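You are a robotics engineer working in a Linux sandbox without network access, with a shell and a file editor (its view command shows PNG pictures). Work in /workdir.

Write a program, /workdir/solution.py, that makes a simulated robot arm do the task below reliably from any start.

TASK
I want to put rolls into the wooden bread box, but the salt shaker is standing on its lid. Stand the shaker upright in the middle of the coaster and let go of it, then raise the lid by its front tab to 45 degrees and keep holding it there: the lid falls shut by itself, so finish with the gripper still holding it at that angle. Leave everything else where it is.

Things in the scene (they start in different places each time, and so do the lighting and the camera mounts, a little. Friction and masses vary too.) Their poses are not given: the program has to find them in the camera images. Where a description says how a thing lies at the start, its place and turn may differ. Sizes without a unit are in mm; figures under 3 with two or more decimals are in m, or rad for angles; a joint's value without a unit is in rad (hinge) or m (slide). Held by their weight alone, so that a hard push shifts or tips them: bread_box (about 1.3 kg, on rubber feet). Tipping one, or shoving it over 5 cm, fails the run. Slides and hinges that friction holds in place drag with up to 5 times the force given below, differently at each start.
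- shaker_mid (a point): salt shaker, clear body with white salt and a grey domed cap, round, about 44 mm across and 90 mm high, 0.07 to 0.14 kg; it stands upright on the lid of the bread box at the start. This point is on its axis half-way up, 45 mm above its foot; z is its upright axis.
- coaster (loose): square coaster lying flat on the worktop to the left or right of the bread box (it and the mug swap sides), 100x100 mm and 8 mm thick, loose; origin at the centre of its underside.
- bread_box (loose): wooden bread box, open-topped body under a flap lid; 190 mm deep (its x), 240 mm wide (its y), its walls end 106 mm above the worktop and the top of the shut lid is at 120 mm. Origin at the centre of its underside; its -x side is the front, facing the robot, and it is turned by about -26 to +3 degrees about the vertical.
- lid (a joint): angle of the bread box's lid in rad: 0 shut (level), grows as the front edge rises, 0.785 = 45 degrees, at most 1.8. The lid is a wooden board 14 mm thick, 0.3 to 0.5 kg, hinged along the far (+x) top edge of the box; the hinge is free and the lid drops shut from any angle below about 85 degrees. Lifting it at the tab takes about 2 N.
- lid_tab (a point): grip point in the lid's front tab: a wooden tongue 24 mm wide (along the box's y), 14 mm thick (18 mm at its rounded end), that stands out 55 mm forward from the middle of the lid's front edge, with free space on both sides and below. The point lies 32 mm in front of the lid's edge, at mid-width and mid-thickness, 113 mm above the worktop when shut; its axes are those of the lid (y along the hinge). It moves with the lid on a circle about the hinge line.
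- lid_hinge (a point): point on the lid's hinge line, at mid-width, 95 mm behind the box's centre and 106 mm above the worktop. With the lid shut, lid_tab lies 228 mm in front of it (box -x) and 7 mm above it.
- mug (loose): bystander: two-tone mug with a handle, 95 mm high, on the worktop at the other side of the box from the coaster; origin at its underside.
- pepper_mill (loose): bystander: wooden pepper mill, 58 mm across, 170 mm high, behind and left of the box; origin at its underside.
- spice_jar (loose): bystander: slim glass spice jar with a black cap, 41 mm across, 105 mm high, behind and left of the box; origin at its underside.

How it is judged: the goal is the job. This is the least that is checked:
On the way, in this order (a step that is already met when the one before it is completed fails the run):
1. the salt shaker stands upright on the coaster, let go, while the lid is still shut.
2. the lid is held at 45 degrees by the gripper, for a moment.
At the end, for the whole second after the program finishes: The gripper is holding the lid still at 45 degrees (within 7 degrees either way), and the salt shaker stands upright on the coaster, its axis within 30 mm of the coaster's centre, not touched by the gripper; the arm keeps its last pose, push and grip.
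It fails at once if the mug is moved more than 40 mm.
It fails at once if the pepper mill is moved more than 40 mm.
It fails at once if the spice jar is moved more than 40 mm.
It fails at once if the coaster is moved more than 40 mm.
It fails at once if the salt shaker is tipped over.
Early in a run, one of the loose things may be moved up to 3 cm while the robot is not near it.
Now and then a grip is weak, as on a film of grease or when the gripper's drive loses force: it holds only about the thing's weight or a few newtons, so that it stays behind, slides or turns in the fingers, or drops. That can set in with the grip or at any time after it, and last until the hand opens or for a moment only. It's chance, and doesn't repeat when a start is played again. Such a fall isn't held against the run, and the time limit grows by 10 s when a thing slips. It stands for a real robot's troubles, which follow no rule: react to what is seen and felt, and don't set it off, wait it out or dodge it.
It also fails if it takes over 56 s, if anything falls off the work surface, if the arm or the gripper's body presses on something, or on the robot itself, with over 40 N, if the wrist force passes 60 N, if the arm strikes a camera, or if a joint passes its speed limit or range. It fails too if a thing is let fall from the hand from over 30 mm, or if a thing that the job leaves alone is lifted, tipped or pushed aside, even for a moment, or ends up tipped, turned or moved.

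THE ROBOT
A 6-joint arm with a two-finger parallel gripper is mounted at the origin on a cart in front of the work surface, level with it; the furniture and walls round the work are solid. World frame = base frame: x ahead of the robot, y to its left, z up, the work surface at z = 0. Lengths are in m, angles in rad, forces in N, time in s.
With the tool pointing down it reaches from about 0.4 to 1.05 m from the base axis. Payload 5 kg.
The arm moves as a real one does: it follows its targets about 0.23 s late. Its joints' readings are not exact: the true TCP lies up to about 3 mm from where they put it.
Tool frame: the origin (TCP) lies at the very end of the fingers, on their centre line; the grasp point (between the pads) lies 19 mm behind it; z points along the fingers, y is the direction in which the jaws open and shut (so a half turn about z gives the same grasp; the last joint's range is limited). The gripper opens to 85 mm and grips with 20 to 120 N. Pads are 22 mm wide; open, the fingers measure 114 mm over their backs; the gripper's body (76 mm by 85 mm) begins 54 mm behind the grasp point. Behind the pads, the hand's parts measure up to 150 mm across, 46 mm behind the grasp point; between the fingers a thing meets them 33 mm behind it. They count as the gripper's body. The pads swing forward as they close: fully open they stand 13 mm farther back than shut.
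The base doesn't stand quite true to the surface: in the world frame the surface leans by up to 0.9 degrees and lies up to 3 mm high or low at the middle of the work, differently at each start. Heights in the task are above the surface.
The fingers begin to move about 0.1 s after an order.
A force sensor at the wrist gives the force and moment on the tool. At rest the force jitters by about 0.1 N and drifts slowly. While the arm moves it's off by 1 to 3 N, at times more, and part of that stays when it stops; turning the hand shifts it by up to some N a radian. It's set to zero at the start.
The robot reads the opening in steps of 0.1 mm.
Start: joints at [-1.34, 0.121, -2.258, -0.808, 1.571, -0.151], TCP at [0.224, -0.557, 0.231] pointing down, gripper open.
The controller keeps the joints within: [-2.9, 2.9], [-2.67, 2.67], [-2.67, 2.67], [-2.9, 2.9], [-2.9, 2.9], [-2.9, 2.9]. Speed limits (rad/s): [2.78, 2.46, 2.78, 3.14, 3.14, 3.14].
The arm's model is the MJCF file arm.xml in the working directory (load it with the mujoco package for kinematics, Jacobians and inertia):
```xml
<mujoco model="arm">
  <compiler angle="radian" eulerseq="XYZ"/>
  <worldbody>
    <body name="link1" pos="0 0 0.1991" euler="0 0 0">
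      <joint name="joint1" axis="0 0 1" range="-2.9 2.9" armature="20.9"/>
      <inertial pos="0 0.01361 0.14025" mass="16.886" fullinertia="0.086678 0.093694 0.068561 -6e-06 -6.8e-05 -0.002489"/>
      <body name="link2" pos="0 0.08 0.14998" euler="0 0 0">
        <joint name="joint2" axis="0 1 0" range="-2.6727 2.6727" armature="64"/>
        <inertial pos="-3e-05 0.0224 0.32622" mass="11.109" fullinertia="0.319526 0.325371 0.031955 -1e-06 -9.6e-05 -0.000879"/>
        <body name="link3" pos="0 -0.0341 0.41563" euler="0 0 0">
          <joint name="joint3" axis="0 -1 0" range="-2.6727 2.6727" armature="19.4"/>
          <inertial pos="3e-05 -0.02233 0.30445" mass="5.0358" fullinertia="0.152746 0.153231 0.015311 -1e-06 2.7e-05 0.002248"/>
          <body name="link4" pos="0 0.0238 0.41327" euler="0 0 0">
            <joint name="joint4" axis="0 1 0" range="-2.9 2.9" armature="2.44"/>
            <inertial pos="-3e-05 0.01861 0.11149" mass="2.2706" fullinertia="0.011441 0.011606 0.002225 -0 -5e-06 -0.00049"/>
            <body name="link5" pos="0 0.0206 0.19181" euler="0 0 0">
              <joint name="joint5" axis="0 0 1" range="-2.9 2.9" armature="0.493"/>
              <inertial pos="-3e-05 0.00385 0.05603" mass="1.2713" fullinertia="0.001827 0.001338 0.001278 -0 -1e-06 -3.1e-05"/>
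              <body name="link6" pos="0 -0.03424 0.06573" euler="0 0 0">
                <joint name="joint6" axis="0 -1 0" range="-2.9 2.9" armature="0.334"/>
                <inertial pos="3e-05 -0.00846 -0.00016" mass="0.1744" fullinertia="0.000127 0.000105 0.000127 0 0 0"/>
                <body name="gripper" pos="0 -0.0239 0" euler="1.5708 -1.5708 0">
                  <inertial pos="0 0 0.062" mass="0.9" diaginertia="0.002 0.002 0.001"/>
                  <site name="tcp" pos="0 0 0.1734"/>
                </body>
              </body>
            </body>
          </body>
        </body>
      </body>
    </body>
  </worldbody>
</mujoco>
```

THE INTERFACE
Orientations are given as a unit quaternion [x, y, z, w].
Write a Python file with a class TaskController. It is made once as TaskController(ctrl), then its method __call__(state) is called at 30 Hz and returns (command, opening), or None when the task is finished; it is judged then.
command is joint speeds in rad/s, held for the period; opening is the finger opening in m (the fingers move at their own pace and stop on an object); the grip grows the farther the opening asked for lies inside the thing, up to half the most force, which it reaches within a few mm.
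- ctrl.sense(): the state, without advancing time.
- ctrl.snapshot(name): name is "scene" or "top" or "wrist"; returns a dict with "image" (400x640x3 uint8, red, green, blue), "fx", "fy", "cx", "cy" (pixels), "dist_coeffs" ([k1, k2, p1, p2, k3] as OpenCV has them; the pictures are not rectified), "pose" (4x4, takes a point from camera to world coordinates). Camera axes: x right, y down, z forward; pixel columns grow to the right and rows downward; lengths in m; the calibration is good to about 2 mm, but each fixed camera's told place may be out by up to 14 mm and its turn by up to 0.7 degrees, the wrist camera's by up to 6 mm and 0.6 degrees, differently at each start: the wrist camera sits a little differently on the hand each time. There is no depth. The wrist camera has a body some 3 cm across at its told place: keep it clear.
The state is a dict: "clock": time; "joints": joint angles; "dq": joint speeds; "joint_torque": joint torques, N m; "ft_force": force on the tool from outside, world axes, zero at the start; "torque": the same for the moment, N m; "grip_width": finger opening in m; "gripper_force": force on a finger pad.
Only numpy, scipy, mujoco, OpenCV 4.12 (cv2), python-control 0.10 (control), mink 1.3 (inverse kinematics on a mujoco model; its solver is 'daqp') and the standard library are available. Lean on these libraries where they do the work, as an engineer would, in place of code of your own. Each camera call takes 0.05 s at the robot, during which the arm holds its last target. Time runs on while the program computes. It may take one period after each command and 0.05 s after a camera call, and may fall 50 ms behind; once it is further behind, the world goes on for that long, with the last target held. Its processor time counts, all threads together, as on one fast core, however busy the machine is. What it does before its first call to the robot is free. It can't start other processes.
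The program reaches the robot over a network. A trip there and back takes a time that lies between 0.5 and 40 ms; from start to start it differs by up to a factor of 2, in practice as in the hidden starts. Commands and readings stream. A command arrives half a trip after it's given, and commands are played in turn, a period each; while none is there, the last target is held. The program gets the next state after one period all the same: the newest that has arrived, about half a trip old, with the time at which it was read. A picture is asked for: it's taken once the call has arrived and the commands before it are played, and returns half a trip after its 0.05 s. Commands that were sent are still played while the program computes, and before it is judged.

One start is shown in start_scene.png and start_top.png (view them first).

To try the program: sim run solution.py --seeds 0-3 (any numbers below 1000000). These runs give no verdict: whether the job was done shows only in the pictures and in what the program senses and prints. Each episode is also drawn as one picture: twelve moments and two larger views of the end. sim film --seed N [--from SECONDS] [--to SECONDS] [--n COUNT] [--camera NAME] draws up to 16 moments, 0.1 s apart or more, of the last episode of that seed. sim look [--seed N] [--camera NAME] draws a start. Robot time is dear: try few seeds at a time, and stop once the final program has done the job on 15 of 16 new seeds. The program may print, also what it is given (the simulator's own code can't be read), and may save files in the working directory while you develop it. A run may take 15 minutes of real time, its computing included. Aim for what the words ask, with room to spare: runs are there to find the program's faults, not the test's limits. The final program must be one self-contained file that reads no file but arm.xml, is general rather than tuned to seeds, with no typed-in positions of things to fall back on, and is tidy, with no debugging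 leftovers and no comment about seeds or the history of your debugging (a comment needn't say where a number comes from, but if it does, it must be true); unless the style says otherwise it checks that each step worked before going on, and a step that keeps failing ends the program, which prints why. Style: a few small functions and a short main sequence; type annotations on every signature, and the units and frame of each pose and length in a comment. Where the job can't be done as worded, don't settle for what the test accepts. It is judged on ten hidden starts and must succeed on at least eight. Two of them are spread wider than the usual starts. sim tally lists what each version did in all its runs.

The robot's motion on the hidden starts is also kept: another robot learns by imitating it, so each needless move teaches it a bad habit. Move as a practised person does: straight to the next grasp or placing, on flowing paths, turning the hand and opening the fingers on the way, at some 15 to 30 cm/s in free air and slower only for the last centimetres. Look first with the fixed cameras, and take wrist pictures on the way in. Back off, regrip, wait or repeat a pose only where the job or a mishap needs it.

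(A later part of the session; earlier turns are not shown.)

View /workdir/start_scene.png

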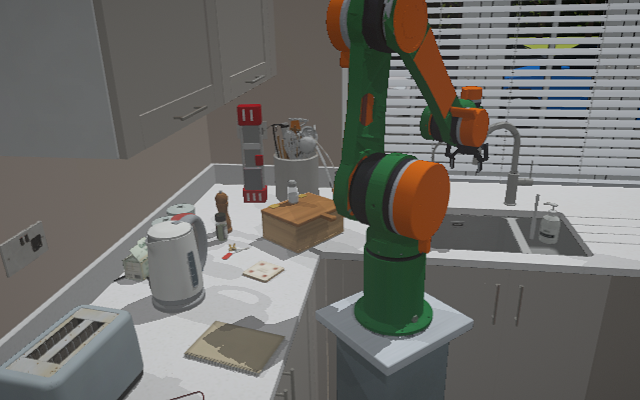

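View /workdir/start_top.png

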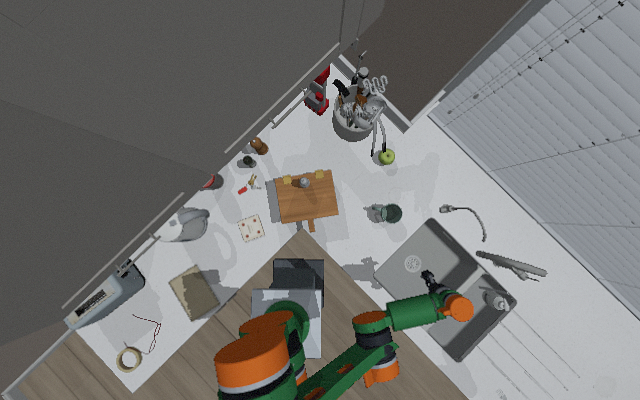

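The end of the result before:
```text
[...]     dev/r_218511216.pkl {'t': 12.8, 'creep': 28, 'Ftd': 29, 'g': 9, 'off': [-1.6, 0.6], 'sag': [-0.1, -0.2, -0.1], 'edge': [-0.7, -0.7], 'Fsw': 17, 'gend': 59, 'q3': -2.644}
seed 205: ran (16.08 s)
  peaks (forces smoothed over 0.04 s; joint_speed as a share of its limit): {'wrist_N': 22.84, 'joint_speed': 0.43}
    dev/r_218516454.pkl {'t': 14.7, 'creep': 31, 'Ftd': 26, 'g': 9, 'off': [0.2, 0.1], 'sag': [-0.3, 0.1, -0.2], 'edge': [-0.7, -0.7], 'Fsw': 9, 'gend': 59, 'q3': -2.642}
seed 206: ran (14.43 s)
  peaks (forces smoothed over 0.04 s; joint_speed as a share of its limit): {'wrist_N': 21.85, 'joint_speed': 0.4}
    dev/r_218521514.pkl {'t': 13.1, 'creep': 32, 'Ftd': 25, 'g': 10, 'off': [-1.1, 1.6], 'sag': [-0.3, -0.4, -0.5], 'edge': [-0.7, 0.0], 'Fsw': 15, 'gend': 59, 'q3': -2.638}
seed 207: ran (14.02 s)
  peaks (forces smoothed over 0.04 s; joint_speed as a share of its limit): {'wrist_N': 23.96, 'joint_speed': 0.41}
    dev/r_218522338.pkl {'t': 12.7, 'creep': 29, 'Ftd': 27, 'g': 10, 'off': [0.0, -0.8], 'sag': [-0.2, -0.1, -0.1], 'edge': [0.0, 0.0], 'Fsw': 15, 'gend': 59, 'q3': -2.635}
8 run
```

```bash
cd /workdir && wc -l solution.py && sim run solution.py --seeds 300-307 2>&1 | tail -60
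```

```bash
cd /workdir && cat solution.py
```

```text
860 solution.py
seed 300: ran (13.53 s)
  peaks (forces smoothed over 0.04 s; joint_speed as a share of its limit): {'wrist_N': 17.01, 'joint_speed': 0.43}
seed 301: ran (14.87 s)
  peaks (forces smoothed over 0.04 s; joint_speed as a share of its limit): {'wrist_N': 18.26, 'joint_speed': 0.39}
seed 302: ran (14.38 s)
  peaks (forces smoothed over 0.04 s; joint_speed as a share of its limit): {'wrist_N': 20.91, 'joint_speed': 0.42}
seed 303: ran (15.25 s)
  peaks (forces smoothed over 0.04 s; joint_speed as a share of its limit): {'wrist_N': 19.96, 'joint_speed': 0.44}
seed 304: ran (14.63 s)
  peaks (forces smoothed over 0.04 s; joint_speed as a share of its limit): {'wrist_N': 29.22, 'joint_speed': 0.41}
seed 305: ran (14.84 s)
  peaks (forces smoothed over 0.04 s; joint_speed as a share of its limit): {'wrist_N': 17.84, 'joint_speed': 0.41}
seed 306: ran (14.23 s)
  peaks (forces smoothed over 0.04 s; joint_speed as a share of its limit): {'wrist_N': 27.62, 'joint_speed': 0.43}
seed 307: ran (14.5 s)
  peaks (forces smoothed over 0.04 s; joint_speed as a share of its limit): {'wrist_N': 27.45, 'joint_speed': 0.41}
seed 300 drawn, picture: /workdir/pics/film_55_300.png
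seed 301 drawn, picture: /workdir/pics/film_55_301.png
seed 302 drawn, picture: /workdir/pics/film_55_302.png
seed 303 drawn, picture: /workdir/pics/film_55_303.png
seed 304 drawn, picture: /workdir/pics/film_55_304.png
seed 305 drawn, picture: /workdir/pics/film_55_305.png
seed 306 drawn, picture: /workdir/pics/film_55_306.png
seed 307 drawn, picture: /workdir/pics/film_55_307.png
8 run
```

```text
"""Stand the salt shaker on the coaster, then raise the bread box's lid to 45 degrees and hold it.

Lengths are in m, angles in rad, forces in N and times in s. Positions and 4x4 poses are in the
world (base) frame unless a comment says otherwise. A "hand pose" is [x, y, z, yaw, tilt]: the TCP,
the heading of the hand's camera side, and how far the hand leans from upright towards that side.
"""
from collections import deque
from collections.abc import Callable, Generator
from dataclasses import dataclass, replace
from itertools import combinations
from typing import Any

import cv2
import mink
import mujoco
import numpy as np
from scipy.optimize import least_squares
from scipy.spatial.transform import Rotation

Array = np.ndarray
Command = tuple[Array, float]  # joint speeds (rad/s), finger opening (m)
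Steps = Generator[Command, None, Any]  # one command a period

# Bread box, m in its own frame: origin under its centre, x towards the hinge, z up.
LID_TOP = 0.120
LID_FRONT, LID_BACK, LID_SIDE = -0.101, 0.095, 0.122
TAB_END, TAB_SIDE = -0.156, 0.012
TAB = np.array([-0.133, 0.0, 0.113])
HINGE = np.array([0.095, 0.0, 0.106])
LID_OUTLINE = np.array([  # (x, y) corners, anticlockwise from above
    [LID_BACK, -LID_SIDE], [LID_BACK, LID_SIDE], [LID_FRONT, LID_SIDE], [LID_FRONT, TAB_SIDE],
    [TAB_END, TAB_SIDE], [TAB_END, -TAB_SIDE], [LID_FRONT, -TAB_SIDE], [LID_FRONT, -LID_SIDE]])
LID_GOAL = np.radians(45)

# Shaker and coaster, m.
SHAKER_HEIGHT, SHAKER_RADIUS = 0.090, 0.022
HOLE_RING = 0.0065  # six holes in the cap lie this far from a seventh on the axis
GRIP_HEIGHT, GRIP_WIDTH = 0.064, 0.035  # grasp point above the foot, and the width there
COASTER_TOP = 0.008
DOT_PITCH = 0.0566  # side of the square of four red dots round the coaster's centre

# Hand, m in the tool frame.
GRASP_POINT = np.array([0.0, 0.0, -0.019])
PAD_CORNERS = np.array([[0.0102, -0.0429, -0.014], [0.0102, 0.0429, -0.014]])  # open, camera side
FINGER_COVER = np.array([  # hides what a shut finger hides from the wrist camera, and more
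    [0.015, -0.005, -0.008], [0.015, 0.17, -0.008], [-0.1, 0.17, -0.008], [-0.1, -0.005, -0.008]])
HAND_OUTLINE = np.array([[x, y, 0.0] for a, b in ((0.02, 0.072), (0.045, 0.043))
                         for x in (-a, a) for y in (-b, 0.0, b)])  # knuckles and body
WIDE_OPEN, RELEASE_OPEN, TAB_OPEN = 0.085, 0.062, 0.052
FIRM_GRIP = 40.0  # N on a pad; a sound grip gives about 60

# Motion.
PERIOD = 1 / 30
LAG = 0.23  # s that the arm runs behind its targets
SPEED, TURN_RATE = 0.2, 0.9  # means over a free move, m/s and rad/s
CREEP = 0.012  # m/s when feeling for contact
UPRIGHT_REACH = 0.48  # m from the base axis; nearer in, the elbow's range needs the hand to lean out
OVER_LID = LID_TOP + 0.03  # m, world z of the TCP when the empty hand passes over the lid
UP = np.array([0.0, 0.0, 1.0])
TRIES = 4


class TaskFailed(Exception):
    """The job cannot go on; the message says why."""


class Mishap(Exception):
    """A step went wrong but may be tried again; the message says how."""


# ------------------------------------------------------------------ geometry

def frame(origin: Array, yaw: float = 0.0, pitch: float = 0.0) -> Array:
    """4x4 pose at origin (m), turned by yaw about z and then by pitch about its own y (rad)."""
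    pose = np.eye(4)
    pose[:3, :3] = Rotation.from_euler("ZY", [yaw, pitch]).as_matrix()
    pose[:3, 3] = origin
    return pose


def apply(pose: Array, points: Array) -> Array:
    """Points (m) taken from a 4x4 pose's own frame to its parent frame."""
    return points @ pose[:3, :3].T + pose[:3, 3]


def yaw_of(pose: Array) -> float:
    """Heading (rad) of a 4x4 pose's x axis."""
    return float(np.arctan2(pose[1, 0], pose[0, 0]))


def tool_frame(hand: Array) -> Array:
    """4x4 world pose of the tool at a hand pose."""
    return frame(hand[:3], hand[3], hand[4]) @ np.diag([1.0, -1.0, -1.0, 1.0])


def grasp_at(point: Array, yaw: float, tilt: float) -> Array:
    """Hand pose that has the grasp point at point (m, world)."""
    return np.r_[apply(tool_frame(np.r_[point, yaw, tilt]), -GRASP_POINT), yaw, tilt]


def raised(hand: Array, height: float) -> Array:
    """Hand pose moved straight up by height (m)."""
    return hand + np.r_[height * UP, 0, 0]


def lid_frame(box: Array, angle: float) -> Array:
    """4x4 world pose of the lid opened by angle (rad); shut, it is the box's pose."""
    return box @ frame(HINGE, pitch=angle) @ frame(-HINGE)


def least_tilt(point: Array, yaw: float) -> float:
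    """Lean (rad) that lets the arm reach point (m, world) with the hand heading yaw."""
    shortfall = max(UPRIGHT_REACH - np.hypot(*point[:2]), 0.0)
    outward = max(np.cos(yaw - np.arctan2(point[1], point[0])), 0.3)
    return float(shortfall / (0.28 * outward))  # the wrist gains about 0.28 m of room a radian


def gap_to_box(box: Array, points: Array) -> float:
    """Least level distance (m) from world points to the lid and its tab; negative over them."""
    local = np.atleast_2d(apply(np.linalg.inv(box), points))
    outline = LID_OUTLINE.astype(np.float32)
    return min(-cv2.pointPolygonTest(outline, (x, y), True) for x, y, _ in local)


def hand_gap(box: Array, spot: Array, yaw: float) -> float:
    """Room (m) between the box and the hand when, heading yaw, it is down at spot (m, world)."""
    lean = np.array([0.07 * least_tilt(spot, yaw), 0, 0])
    return gap_to_box(box, apply(frame(spot, yaw), HAND_OUTLINE + lean))


def low_heading(box: Array, spot: Array) -> float:
    """Yaw (rad) that keeps the hand clear of the box when it is down at spot (m, world).

    The hand prefers to head outwards, but no farther left than straight ahead, which keeps its
    camera away from what stands along the left wall."""
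    preferred = min(np.arctan2(spot[1], spot[0]), 0.0)

    def cost(yaw: float) -> float:
        crowding = max(0.025 - hand_gap(box, spot, yaw), 0.0)
        return abs(yaw - preferred) + 5 * least_tilt(spot, yaw) ** 2 + 100 * crowding

    return min(preferred + np.radians(np.arange(-80, 50, 5)), key=cost)


# ------------------------------------------------------------------ seeing

@dataclass
class View:
    """A picture and its calibration; pose (4x4, m) takes camera to world coordinates."""
    image: Array
    matrix: Array
    distortion: Array
    pose: Array
    fingers: Array  # mask of the pixels that the gripper may cover

    def project(self, points: Array) -> Array:
        """Pixels of world points (m)."""
        local = apply(np.linalg.inv(self.pose), points.reshape(-1, 3))
        pixels = cv2.projectPoints(local, np.zeros(3), np.zeros(3), self.matrix, self.distortion)[0]
        return pixels.reshape(*points.shape[:-1], 2)

    def at_height(self, point: Array, height: float) -> Array:
        """World point (m) at a height (m) on the line of sight through point (m, world)."""
        eye = self.pose[:3, 3]
        return eye + (point - eye) * (height - eye[2]) / (point[2] - eye[2])

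    def plan(self, centre: Array, half: float, cell: float) -> tuple[Array, Array]:
        """RGB map of the xy plane of the 4x4 world pose centre, out to half (m) in cells of side
        cell (m), and the 3x3 matrix that takes its (column, row, 1) to world points (m)."""
        cells = round(half / cell)
        to_world = centre @ [[cell, 0, -cells * cell], [0, cell, -cells * cell], [0, 0, 0], [0, 0, 1]]
        to_camera = np.linalg.inv(self.pose)[:3] @ to_world
        maps = cv2.initUndistortRectifyMap(self.matrix, self.distortion, np.linalg.inv(to_camera),
                                           np.eye(3), (2 * cells + 1,) * 2, cv2.CV_32FC1)
        return cv2.remap(self.image, *maps, cv2.INTER_LINEAR), to_world[:3]


def tint(image: Array, channel: int) -> Array:
    """Red's lead over green (1) or blue (2) as a share of the brightness; shadows change it little."""
    channels = cv2.split(image.astype(np.float32))
    return (channels[0] - channels[channel]) / (sum(channels) + 20)


def log_grey(image: Array, floor: float) -> Array:
    """Logarithm of the brightness, in which contrast depends little on the light; floor (grey
    levels) is added to keep down the noise in dark places."""
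    return np.log(cv2.cvtColor(image.astype(np.float32), cv2.COLOR_RGB2GRAY) + floor)


def disc(radius: float) -> Array:
    """Round mask of a radius in pixels."""
    return cv2.getStructuringElement(cv2.MORPH_ELLIPSE, (2 * round(radius) + 1,) * 2)


def peak(score: Array) -> tuple[Array, float]:
    """(column, row) of a map's highest point, to a fraction of a pixel, and the value there."""
    _, best, _, place = cv2.minMaxLoc(score)
    patch = cv2.getRectSubPix(score, (3, 3), place)
    before, middle, after = np.array([patch[1], patch[:, 1]]).T
    return place + (after - before) / (2 * np.maximum(2 * middle - before - after, 1e-9)), best


def find_pad_corner(view: View, corner: Array) -> Array:
    """Pixel of the dark pad's corner at corner (m, tool), in a view posed in the tool frame."""
    reach, size = 24, 61  # pixels
    outward = 1 if corner[1] > 0 else -1
    expected = view.project(corner)
    grey = log_grey(cv2.getRectSubPix(view.image, (2 * reach + size,) * 2, tuple(expected)), 15)
    score = 1.0
    for edge, order, sign in (([0, 0.006 * outward, 0], (0, 1), -1), ([-0.016, 0, 0], (1, 0), -outward)):
        line = view.project(corner + np.outer(np.linspace(0.2, 1, 40), edge)) - expected + size // 2
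        kernel = np.histogram2d(line[:, 1], line[:, 0], size, [[-0.5, size - 0.5]] * 2)[0]
        slope = np.clip(sign * cv2.Sobel(grey, -1, *order), 0, None)
        score = score * cv2.matchTemplate(np.sqrt(slope), kernel.astype(np.float32), cv2.TM_CCORR)
    return expected + peak(score)[0] - reach


def mount_error(view: View) -> Array | None:
    """4x4 pose (m) of the true wrist camera in the told one, from where the wide-open pads show
    in a view posed in the tool frame."""
    pixels = np.array([find_pad_corner(view, corner) for corner in PAD_CORNERS])

    def error(x: Array) -> Array:
        pose = frame(0.003 * x[:3])  # x is in units of the usual error: 3 mm and 5 mrad
        pose[:3, :3] = Rotation.from_rotvec(0.005 * x[3:]).as_matrix()
        return pose

    def misfit(x: Array) -> Array:
        seen = replace(view, pose=view.pose @ error(x)).project(PAD_CORNERS)
        return np.r_[(seen - pixels).ravel() / 0.5, x]

    fit = least_squares(misfit, np.zeros(6), method="lm")
    return error(fit.x) if fit.cost < 12 else None


def guess_box(view: View) -> Array | None:
    """Rough 4x4 world pose of the box in the top view: the wooden patch of the lid's size."""
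    cell = 0.004  # m
    image, to_world = view.plan(frame(np.r_[view.pose[:2, 3], LID_TOP]), 0.55, cell)
    wood = tint(image, 2)
    for threshold in (0.14, 0.11, 0.085):  # glare pales the wood
        mask = cv2.morphologyEx(cv2.inRange(wood, threshold, 0.45), cv2.MORPH_OPEN, disc(1))
        cv2.fillPoly(mask, cv2.findContours(mask, cv2.RETR_EXTERNAL, cv2.CHAIN_APPROX_SIMPLE)[0], 255)
        boards = cv2.morphologyEx(mask, cv2.MORPH_OPEN, disc(0.022 / cell))
        for outline in cv2.findContours(boards, cv2.RETR_EXTERNAL, cv2.CHAIN_APPROX_SIMPLE)[0]:
            centre, sides, degrees = cv2.minAreaRect(outline)
            if np.allclose(np.sort(sides) * cell, [LID_BACK - LID_FRONT, 2 * LID_SIDE], atol=0.022):
                depthwise = np.radians(degrees + (90 if sides[0] > sides[1] else 0))
                return frame(to_world @ [*centre, 1] - LID_TOP * UP, np.arctan(np.tan(depthwise)))
    return None


def silhouette(eye: Array) -> tuple[Array, Array]:
    """Points (m) along the shut box's outline as seen from eye (m), and their level outward
    normals, all in the box's frame."""
    points, normals = [], []
    for start, end in zip(LID_OUTLINE, np.roll(LID_OUTLINE, -1, axis=0)):
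        length = np.linalg.norm(end - start)
        along = (end - start) / length
        normal = np.array([along[1], -along[0]])
        inset, height = 0.0, LID_TOP
        if (eye[:2] - start) @ normal > 0.015:  # a side shows, so the outline is at its foot
            inset, height = (0.0, HINGE[2]) if min(start[0], end[0]) == TAB_END else (0.002, 0.004)
        for distance in np.arange(0.007, length - 0.006, 0.006):
            points.append([*(start + distance * along - inset * normal), height])
            normals.append([*normal, 0.0])
    return np.array(points), np.array(normals)


def box_edges(view: View, box: Array, reach: float) -> tuple[Array, Array, Array]:
    """Where the wood ends, within reach (m) of the outline of the box at a 4x4 world pose.

    Returns points of the outline (m) and its outward normals, both in the box's frame, and how
    far out (m) from each point the edge is seen."""
    points, normals = silhouette(apply(np.linalg.inv(box), view.pose[:3, 3]))
    offsets = np.linspace(-reach, reach, 41)
    probes = apply(box, points[:, None] + offsets[:, None] * normals[:, None])
    pixels = view.project(probes).astype(np.float32)
    wood = tint(cv2.remap(view.image, pixels, None, cv2.INTER_LINEAR), 2)
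    hidden = cv2.remap(view.fingers, pixels, None, cv2.INTER_NEAREST, borderValue=1)
    fall = cv2.filter2D(wood, -1, np.array([[1.0, 1, 1, 0, -1, -1, -1]]))
    cut, rows = 5 + np.argmax(fall[:, 5:-5], axis=1), np.arange(len(points))
    inside, outside = wood[rows, cut - 4], wood[rows, cut + 4]
    good = (inside > 0.08) & (outside < 0.65 * inside) & (hidden[rows, cut + 4] == 0)
    return points[good], normals[good], offsets[cut[good]]


def fit_box(view: View, box: Array, reaches: tuple[float, ...]) -> Array | None:
    """4x4 world pose of the shut box fitted to its edges, searched for within each of
    reaches (m) in turn, starting from the pose box."""
    eye, height = view.pose[:3, 3], box[2, 3]
    bound = np.array([np.inf, np.inf, 0.01, np.inf])  # on the box's x, y, z (m, world) and yaw

    def misfit(x: Array) -> Array:
        seen = eye + rays * (x[2] + points[:, 2:] - eye[2]) / rays[:, 2:] - x[:3]
        local = seen @ cv2.Rodrigues(x[3] * UP)[0]
        return np.r_[np.sum((local - points) * normals, axis=1) / 0.001, (x[2] - height) / 0.002]

    for reach in reaches:
        points, normals, offsets = box_edges(view, box, reach)
        if len(points) < 30:
            return None
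        rays = apply(box, points + offsets[:, None] * normals) - eye
        fit = least_squares(misfit, np.r_[box[:3, 3], yaw_of(box)], bounds=(-bound, bound),
                            loss="soft_l1", x_scale=[1, 1, 1, 10], ftol=1e-2, max_nfev=8)
        box = frame(fit.x[:3], fit.x[3])
    close = np.abs(fit.fun[:-1]) < 2
    support = np.count_nonzero(normals[close, :2], axis=0)  # edge points across and along the box
    return box if support.min() >= 10 and close.mean() > 0.75 else None


def guess_shaker(view: View, box: Array) -> Array | None:
    """Rough world position (m) of the shaker's foot in the top view: the grey patch on the lid."""
< truncated lines 314-526 >
...h"] / 2, 0]
            for side in (-1, 1):
                pixels = view.project(apply(self.tool_in(view), finger * [1, side, 1]))
                cv2.fillConvexPoly(fingers, pixels.astype(np.int32), 1)
        return view

    def calibrate(self) -> None:
        """Find how the wrist camera sits on the hand, with the arm at rest and the fingers open."""
        view = self.look()
        self.wrist = np.linalg.inv(self.tool()) @ view.pose
        mount = mount_error(replace(view, pose=self.wrist))
        if mount is None:
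            print("The pads were not made out; the wrist camera's told mount is used.")
        else:
            self.mount, self.wrist = mount, self.wrist @ mount

    def tool_in(self, view: View) -> Array:
        """4x4 world pose that the tool had when a wrist view was taken."""
        return view.pose @ np.linalg.inv(self.wrist)


# ------------------------------------------------------------------ keeping track of the scene

def survey(robot: Robot) -> Scene:
    """Find the box, the shaker and the coaster with the top camera."""
    for _ in range(TRIES):
        view = robot.look("top")
        box = guess_box(view)
        if box is None:
            continue
        shaker = guess_shaker(view, box)
        coaster = find_coaster(find_dots(view, np.r_[box[:2, 3], COASTER_TOP], 0.66, 0.004, 60e-6))
        if shaker is not None and coaster is not None:
            return Scene(box, shaker, coaster[0])
    raise TaskFailed("the top camera does not show the box, the shaker on it and the coaster")


def see_box(view: View, scene: Scene) -> bool:
    """Update the box, and what was placed by it, from a wrist view; returns whether it showed."""
    for reaches in ((0.012, 0.006), (0.07, 0.02, 0.006)):
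        box = fit_box(view, scene.box, reaches)
        if box is not None:
            break
    else:
        return False
    if scene.shaker_on_lid:
        carried = apply(box @ np.linalg.inv(scene.box), scene.shaker)
        scene.shaker = np.r_[scene.shaker[:2], carried[2]] if scene.shaker_checked else carried
    if not scene.coaster_checked:  # it shares the top camera's error with the box
        scene.coaster = scene.coaster + box[:3, 3] - scene.box[:3, 3]
    scene.box = box
    return True


def see_coaster(view: View, scene: Scene, cover: Array | None = None) -> bool:
    """Update the coaster from a wrist view, in which a thing at cover (m, world) may hide half of
    it; returns whether it showed."""
    dots = find_dots(view, scene.coaster, 0.12, 0.0015, 135e-6)
    found = find_coaster(dots)
    if found is None and cover is not None:
        found = find_half_hidden_coaster(dots, view.at_height(cover, scene.coaster[2]))
    if found is None:
        return False
    middle, size = found
    by_size = view.pose[2, 3] - (view.pose[2, 3] - middle[2]) / size
    by_box = scene.box[2, 3] + COASTER_TOP  # both heights are good to a few mm
    scene.coaster = view.at_height(middle, by_box + np.clip((by_size - by_box) / 2, -0.004, 0.004))
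    scene.coaster_checked = True
    return True


def see_shaker(view: View, scene: Scene, reach: float) -> bool:
    """Update the shaker from a wrist view, searching within reach (m); returns whether it showed."""
    shaker = find_shaker(view, scene.shaker, reach)
    if shaker is not None:
        scene.shaker, scene.shaker_checked = shaker, True
    return shaker is not None


def shaker_sag(robot: Robot, view: View, cap: Array) -> float:
    """How far (m) the held shaker's cap shows to have sunk from cap (m, tool frame); 0 if it does
    not show."""
    expected, eye = apply(robot.tool_in(view), cap), view.pose[:3, 3]
    for depth in (0.0, 0.012, 0.024):
        foot = find_shaker(view, expected - (SHAKER_HEIGHT + depth) * UP, 0.012)
        if foot is not None:
            sight = foot + SHAKER_HEIGHT * UP - eye
            return float(np.linalg.lstsq(np.c_[UP, sight], expected - eye, rcond=None)[0][0])
    return 0.0


def front_edge(view: View, lid: Array) -> float:
    """How far (m) the lid's front edge shows in front of where the 4x4 world pose lid has it;
    NaN if it does not show."""
    _, normals, offsets = box_edges(view, lid, 0.015)
    front = offsets[normals[:, 0] < 0]
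    return float(np.median(front)) if len(front) >= 4 else np.nan


# ------------------------------------------------------------------ the job

Action = Callable[[Robot, Scene], Steps]


def fly_above(robot: Robot, grasp: Callable[[], Array], hover: float, see: Callable[[View], bool]) -> Steps:
    """Fly to the TCP height hover (m) above the hand pose grasp(). On the way, see updates the
    scene, and with it grasp(), from wrist views and tells whether the thing showed."""
    def above() -> Array:
        return np.r_[grasp()[:2], hover, grasp()[3:]]

    if robot.goal()[2] < hover - 0.015:
        yield from robot.follow(robot.move_to_height(hover, 0.6), 0.1)
    flight = robot.move(above(), 0.9)
    for left, pause in ((0.45, 0.0), (0.15, 0.0), (0.0, 0.05), (0.0, 0.3), (0.0, 0.3)):  # s
        yield from robot.follow(flight, left)
        yield from robot.run(pause)
        seen = see(robot.look())
        correction = robot.move(above(), max(flight.left, 0.4))
        if seen:
            return (yield from robot.follow(correction, 0.3))
    raise Mishap("the wrist camera does not show the thing to grip")


def approach(robot: Robot, grasp: Callable[[], Array], hover: float, see: Callable[[View], bool]) -> Steps:
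    """Come down on the hand pose grasp(), by way of fly_above unless the hand is over it already."""
    def in_line() -> bool:
        return np.linalg.norm((grasp() - robot.goal())[:2]) < 0.012

    if not (in_line() and see(robot.look()) and in_line()):
        yield from fly_above(robot, grasp, hover, see)
    yield from robot.follow(robot.move(grasp(), 0.9), 0.62)
    if see(robot.look()) and not in_line():
        raise Mishap("the thing to grip is not under the hand")
    yield from robot.follow(robot.move(grasp(), 0.55))


def touch_down(robot: Robot, lowest: float) -> Steps:
    """Ease the grip, so that the shaker can give, and creep down until it is felt to stand or the
    TCP is at the height lowest (m)."""
    rest = np.median(robot.lifts)
    while robot.state["ft_force"][2] < rest + 6.0 and robot.hand()[2] > lowest:
        if robot.goal()[2] < lowest - 0.015:
            raise TaskFailed("the hand does not follow its target down")
        if robot.firm() and robot.opening < robot.state["grip_width"]:
            robot.opening = robot.state["grip_width"] + 0.0025  # a firm grip flexes the fingers by 4 mm
        robot.origin = raised(robot.origin, -CREEP * PERIOD)
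        yield robot.step()
    robot.stop_at(robot.hand())


def pick_shaker(robot: Robot, scene: Scene, yaw: float, tilt: float) -> Steps:
    """Grip the shaker with the hand at yaw and tilt (rad) and lift it above the lid; returns
    where its cap is (m, tool frame)."""
    def see(view: View) -> bool:
        see_box(view, scene)
        see_coaster(view, scene)
        return see_shaker(view, scene, 0.045)

    hover = max(scene.shaker[2] + SHAKER_HEIGHT + 0.018, OVER_LID)  # m, world z
    yield from approach(robot, lambda: grasp_at(scene.shaker + GRIP_HEIGHT * UP, yaw, tilt), hover, see)
    yield from robot.grip(GRIP_WIDTH)
    view, gripped = robot.look(), robot.hand()[2]
    see_shaker(view, scene, 0.012)
    cap = apply(np.linalg.inv(robot.tool_in(view)), scene.shaker + SHAKER_HEIGHT * UP)
    lift = scene.box[2, 3] + LID_TOP + 0.022 - scene.shaker[2]  # m
    yield from robot.follow(robot.move_to_height(gripped + lift, 0.4))
    if shaker_sag(robot, robot.look(), cap) > 0.004:
        yield from robot.run(2 * LAG)
        yield from touch_down(robot, gripped + max(shaker_sag(robot, robot.look(), cap) - 0.002, 0.0))
        raise Mishap("the shaker did not come up with the hand")
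    return cap


def fly_over_box(robot: Robot, box: Array, hand: Array) -> Stroke:
    """Set off for a hand pose beside the box, level until past it; returns the descending stroke."""
    start = robot.goal()
    flight = robot.move(np.r_[hand[:2], start[2], hand[3:]], 0.9)
    spare = 0.25  # s of the flight left when the descent begins
    while spare < flight.duration and gap_to_box(box, (start + flight.offset(spare))[:3]) > 0.09:
        spare += 0.05
    return robot.move(hand, max(spare + 0.55, 1.1), flight.duration - spare)


def carry_shaker(robot: Robot, scene: Scene, cap: Array, yaw: float) -> Steps:
    """Carry the shaker, its cap at cap (m, tool frame), to the coaster, turning the hand to yaw
    (rad), and lower it until it stands."""
    def place() -> Array:
        top = scene.coaster + (SHAKER_HEIGHT + sag + gap) * UP
        return np.r_[apply(tool_frame(np.r_[top, yaw, start[4]]), -cap), yaw, start[4]]

    start, width = robot.goal(), robot.state["grip_width"]
    sag, gap = 0.0, 0.009  # m that the shaker has slid down, and m left for creeping
    descent = fly_over_box(robot, scene.box, place())
    looks, seen = [0.55, 1.05], False  # s of the descent left
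    while descent.left > 0.2:
        yield robot.step()
        slid = robot.firm() and abs(robot.state["grip_width"] - width) > 0.001
        if slid or any(descent.left <= left for left in looks):
            looks, width = [left for left in looks if left < descent.left], robot.state["grip_width"]
            view = robot.look()
            cover = None if looks or seen else apply(robot.tool_in(view), GRASP_POINT)
            seen |= see_coaster(view, scene, cover)
            sag = max(shaker_sag(robot, view, cap), sag)
            if seen and hand_gap(scene.box, scene.coaster, yaw) < 0.012:
                yaw = low_heading(scene.box, scene.coaster)
            robot.move(place(), 0.5)
    yield from touch_down(robot, place()[2] - gap - sag - 0.006)
    scene.shaker = np.r_[apply(robot.tool(), cap)[:2], scene.coaster[2]]


def leave_shaker(robot: Robot, scene: Scene) -> Steps:
    """Let go, rise clear, and check that the shaker stands in the middle of the coaster."""
    yield from robot.release(RELEASE_OPEN)
    rise = robot.move_to_height(OVER_LID, 0.7)
    for left, pause in ((0.35, 0.0), (0.0, 0.1), (0.0, 0.3)):  # s
        yield from robot.follow(rise, left)
        yield from robot.run(pause)
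        view = robot.look()
        see_coaster(view, scene)
        if see_shaker(view, scene, 0.025):
            break
    else:
        raise Mishap("the shaker is not standing where it was let go")
    if np.linalg.norm((scene.shaker - scene.coaster)[:2]) > 0.018:
        raise Mishap("the shaker stands off the coaster's middle")


def move_shaker(robot: Robot, scene: Scene) -> Steps:
    """Take the shaker from where it stands to the coaster."""
    place_yaw = low_heading(scene.box, scene.coaster)
    halfway = (robot.start[3] + place_yaw) / 2
    pick_yaw = halfway if scene.shaker_on_lid else low_heading(scene.box, scene.shaker)
    tilt = max(least_tilt(scene.coaster, place_yaw), least_tilt(scene.shaker, pick_yaw))
    cap = yield from pick_shaker(robot, scene, pick_yaw, tilt)
    yield from carry_shaker(robot, scene, cap, place_yaw)
    yield from leave_shaker(robot, scene)


def regain_shaker(robot: Robot, scene: Scene) -> Steps:
    """After a mishap, open the hand and look for the shaker under it, on the lid or lower down."""
    low = robot.hand()[2] < OVER_LID - 0.005
    yield from robot.release(RELEASE_OPEN if low else WIDE_OPEN)
    if low:
        yield from robot.follow(robot.move_to_height(OVER_LID, 0.7))
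        robot.opening = WIDE_OPEN
    yield from robot.run(LAG)
    view = robot.look()
    for height in (scene.box[2, 3] + LID_TOP, scene.coaster[2]):
        shaker = find_shaker(view, np.r_[robot.hand()[:2], height], 0.12)
        if shaker is not None:
            scene.shaker = shaker
            return


def swing_lid(robot: Robot, scene: Scene, angle: float) -> Steps:
    """Turn the hand about the hinge by angle (rad), and run until the arm has followed."""
    def path(share: float) -> Array:
        return np.r_[apply(lid_frame(scene.box, share * angle), tcp) - start[:3], 0, share * angle]

    start = robot.goal()
    tcp = apply(np.linalg.inv(scene.box), start[:3])  # box frame
    duration = 2.0  # s
    robot.strokes.append(Stroke(path, duration, duration))
    yield from robot.run(duration + 1.5 * LAG)


def raise_lid(robot: Robot, scene: Scene) -> Steps:
    """Grip the tab, swing the lid up to its goal, and check that it came along."""
    def grasp() -> Array:
        tab, yaw = apply(scene.box, TAB), yaw_of(scene.box)
        return grasp_at(tab, yaw, least_tilt(tab, yaw))

    def see(view: View) -> bool:
        robot.opening = TAB_OPEN
        return see_box(view, scene)

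    yield from approach(robot, grasp, OVER_LID, see)
    yield from robot.grip(2 * TAB_SIDE)
    view = robot.look()
    lid = np.linalg.inv(view.pose) @ scene.box  # 4x4 pose in the camera's frame, m
    edge = front_edge(view, scene.box)
    yield from swing_lid(robot, scene, LID_GOAL)
    view = robot.look()
    if abs(front_edge(view, view.pose @ lid) - edge) > 0.002:
        raise Mishap("the tab slid in the fingers")
    if not robot.firm():
        raise Mishap("the grip on the tab has gone weak")


def regain_lid(robot: Robot, scene: Scene) -> Steps:
    """After a mishap, let go of the tab; a lid still in the fingers is first lowered nearly shut."""
    if robot.lost_below:
        angle = robot.goal()[4] - least_tilt(apply(scene.box, TAB), yaw_of(scene.box))
        if angle > 0.1:
            yield from swing_lid(robot, scene, 0.1 - angle)
    yield from robot.release(TAB_OPEN)
    yield from robot.run(LAG)


def persist(step: Action, regain: Action, robot: Robot, scene: Scene) -> Steps:
    """Do a step; after each mishap, regain a state to start from and do it afresh."""
    for attempt in range(TRIES):
        try:
            if attempt:
                yield from regain(robot, scene)
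            return (yield from step(robot, scene))
        except Mishap as mishap:
            print(f"{robot.state['clock']:.1f} s, {step.__name__}: {mishap}.")
            robot.stop_at(robot.aim())
    raise TaskFailed(f"{step.__name__} went wrong {TRIES} times")


def job(robot: Robot) -> Steps:
    """The main sequence."""
    scene = survey(robot)
    robot.calibrate()
    yield from persist(move_shaker, regain_shaker, robot, scene)
    yield from persist(raise_lid, regain_lid, robot, scene)


class TaskController:
    """Plays the job one control period at a time."""

    def __init__(self, ctrl: Any) -> None:
        cv2.setNumThreads(1)
        self.robot = Robot(ctrl)
        self.steps = job(self.robot)

    def __call__(self, state: dict[str, Any]) -> Command | None:
        self.robot.state = state
        try:
            return next(self.steps, None)
        except TaskFailed as failure:
            print(f"Stopped: {failure}.")
            return None
```

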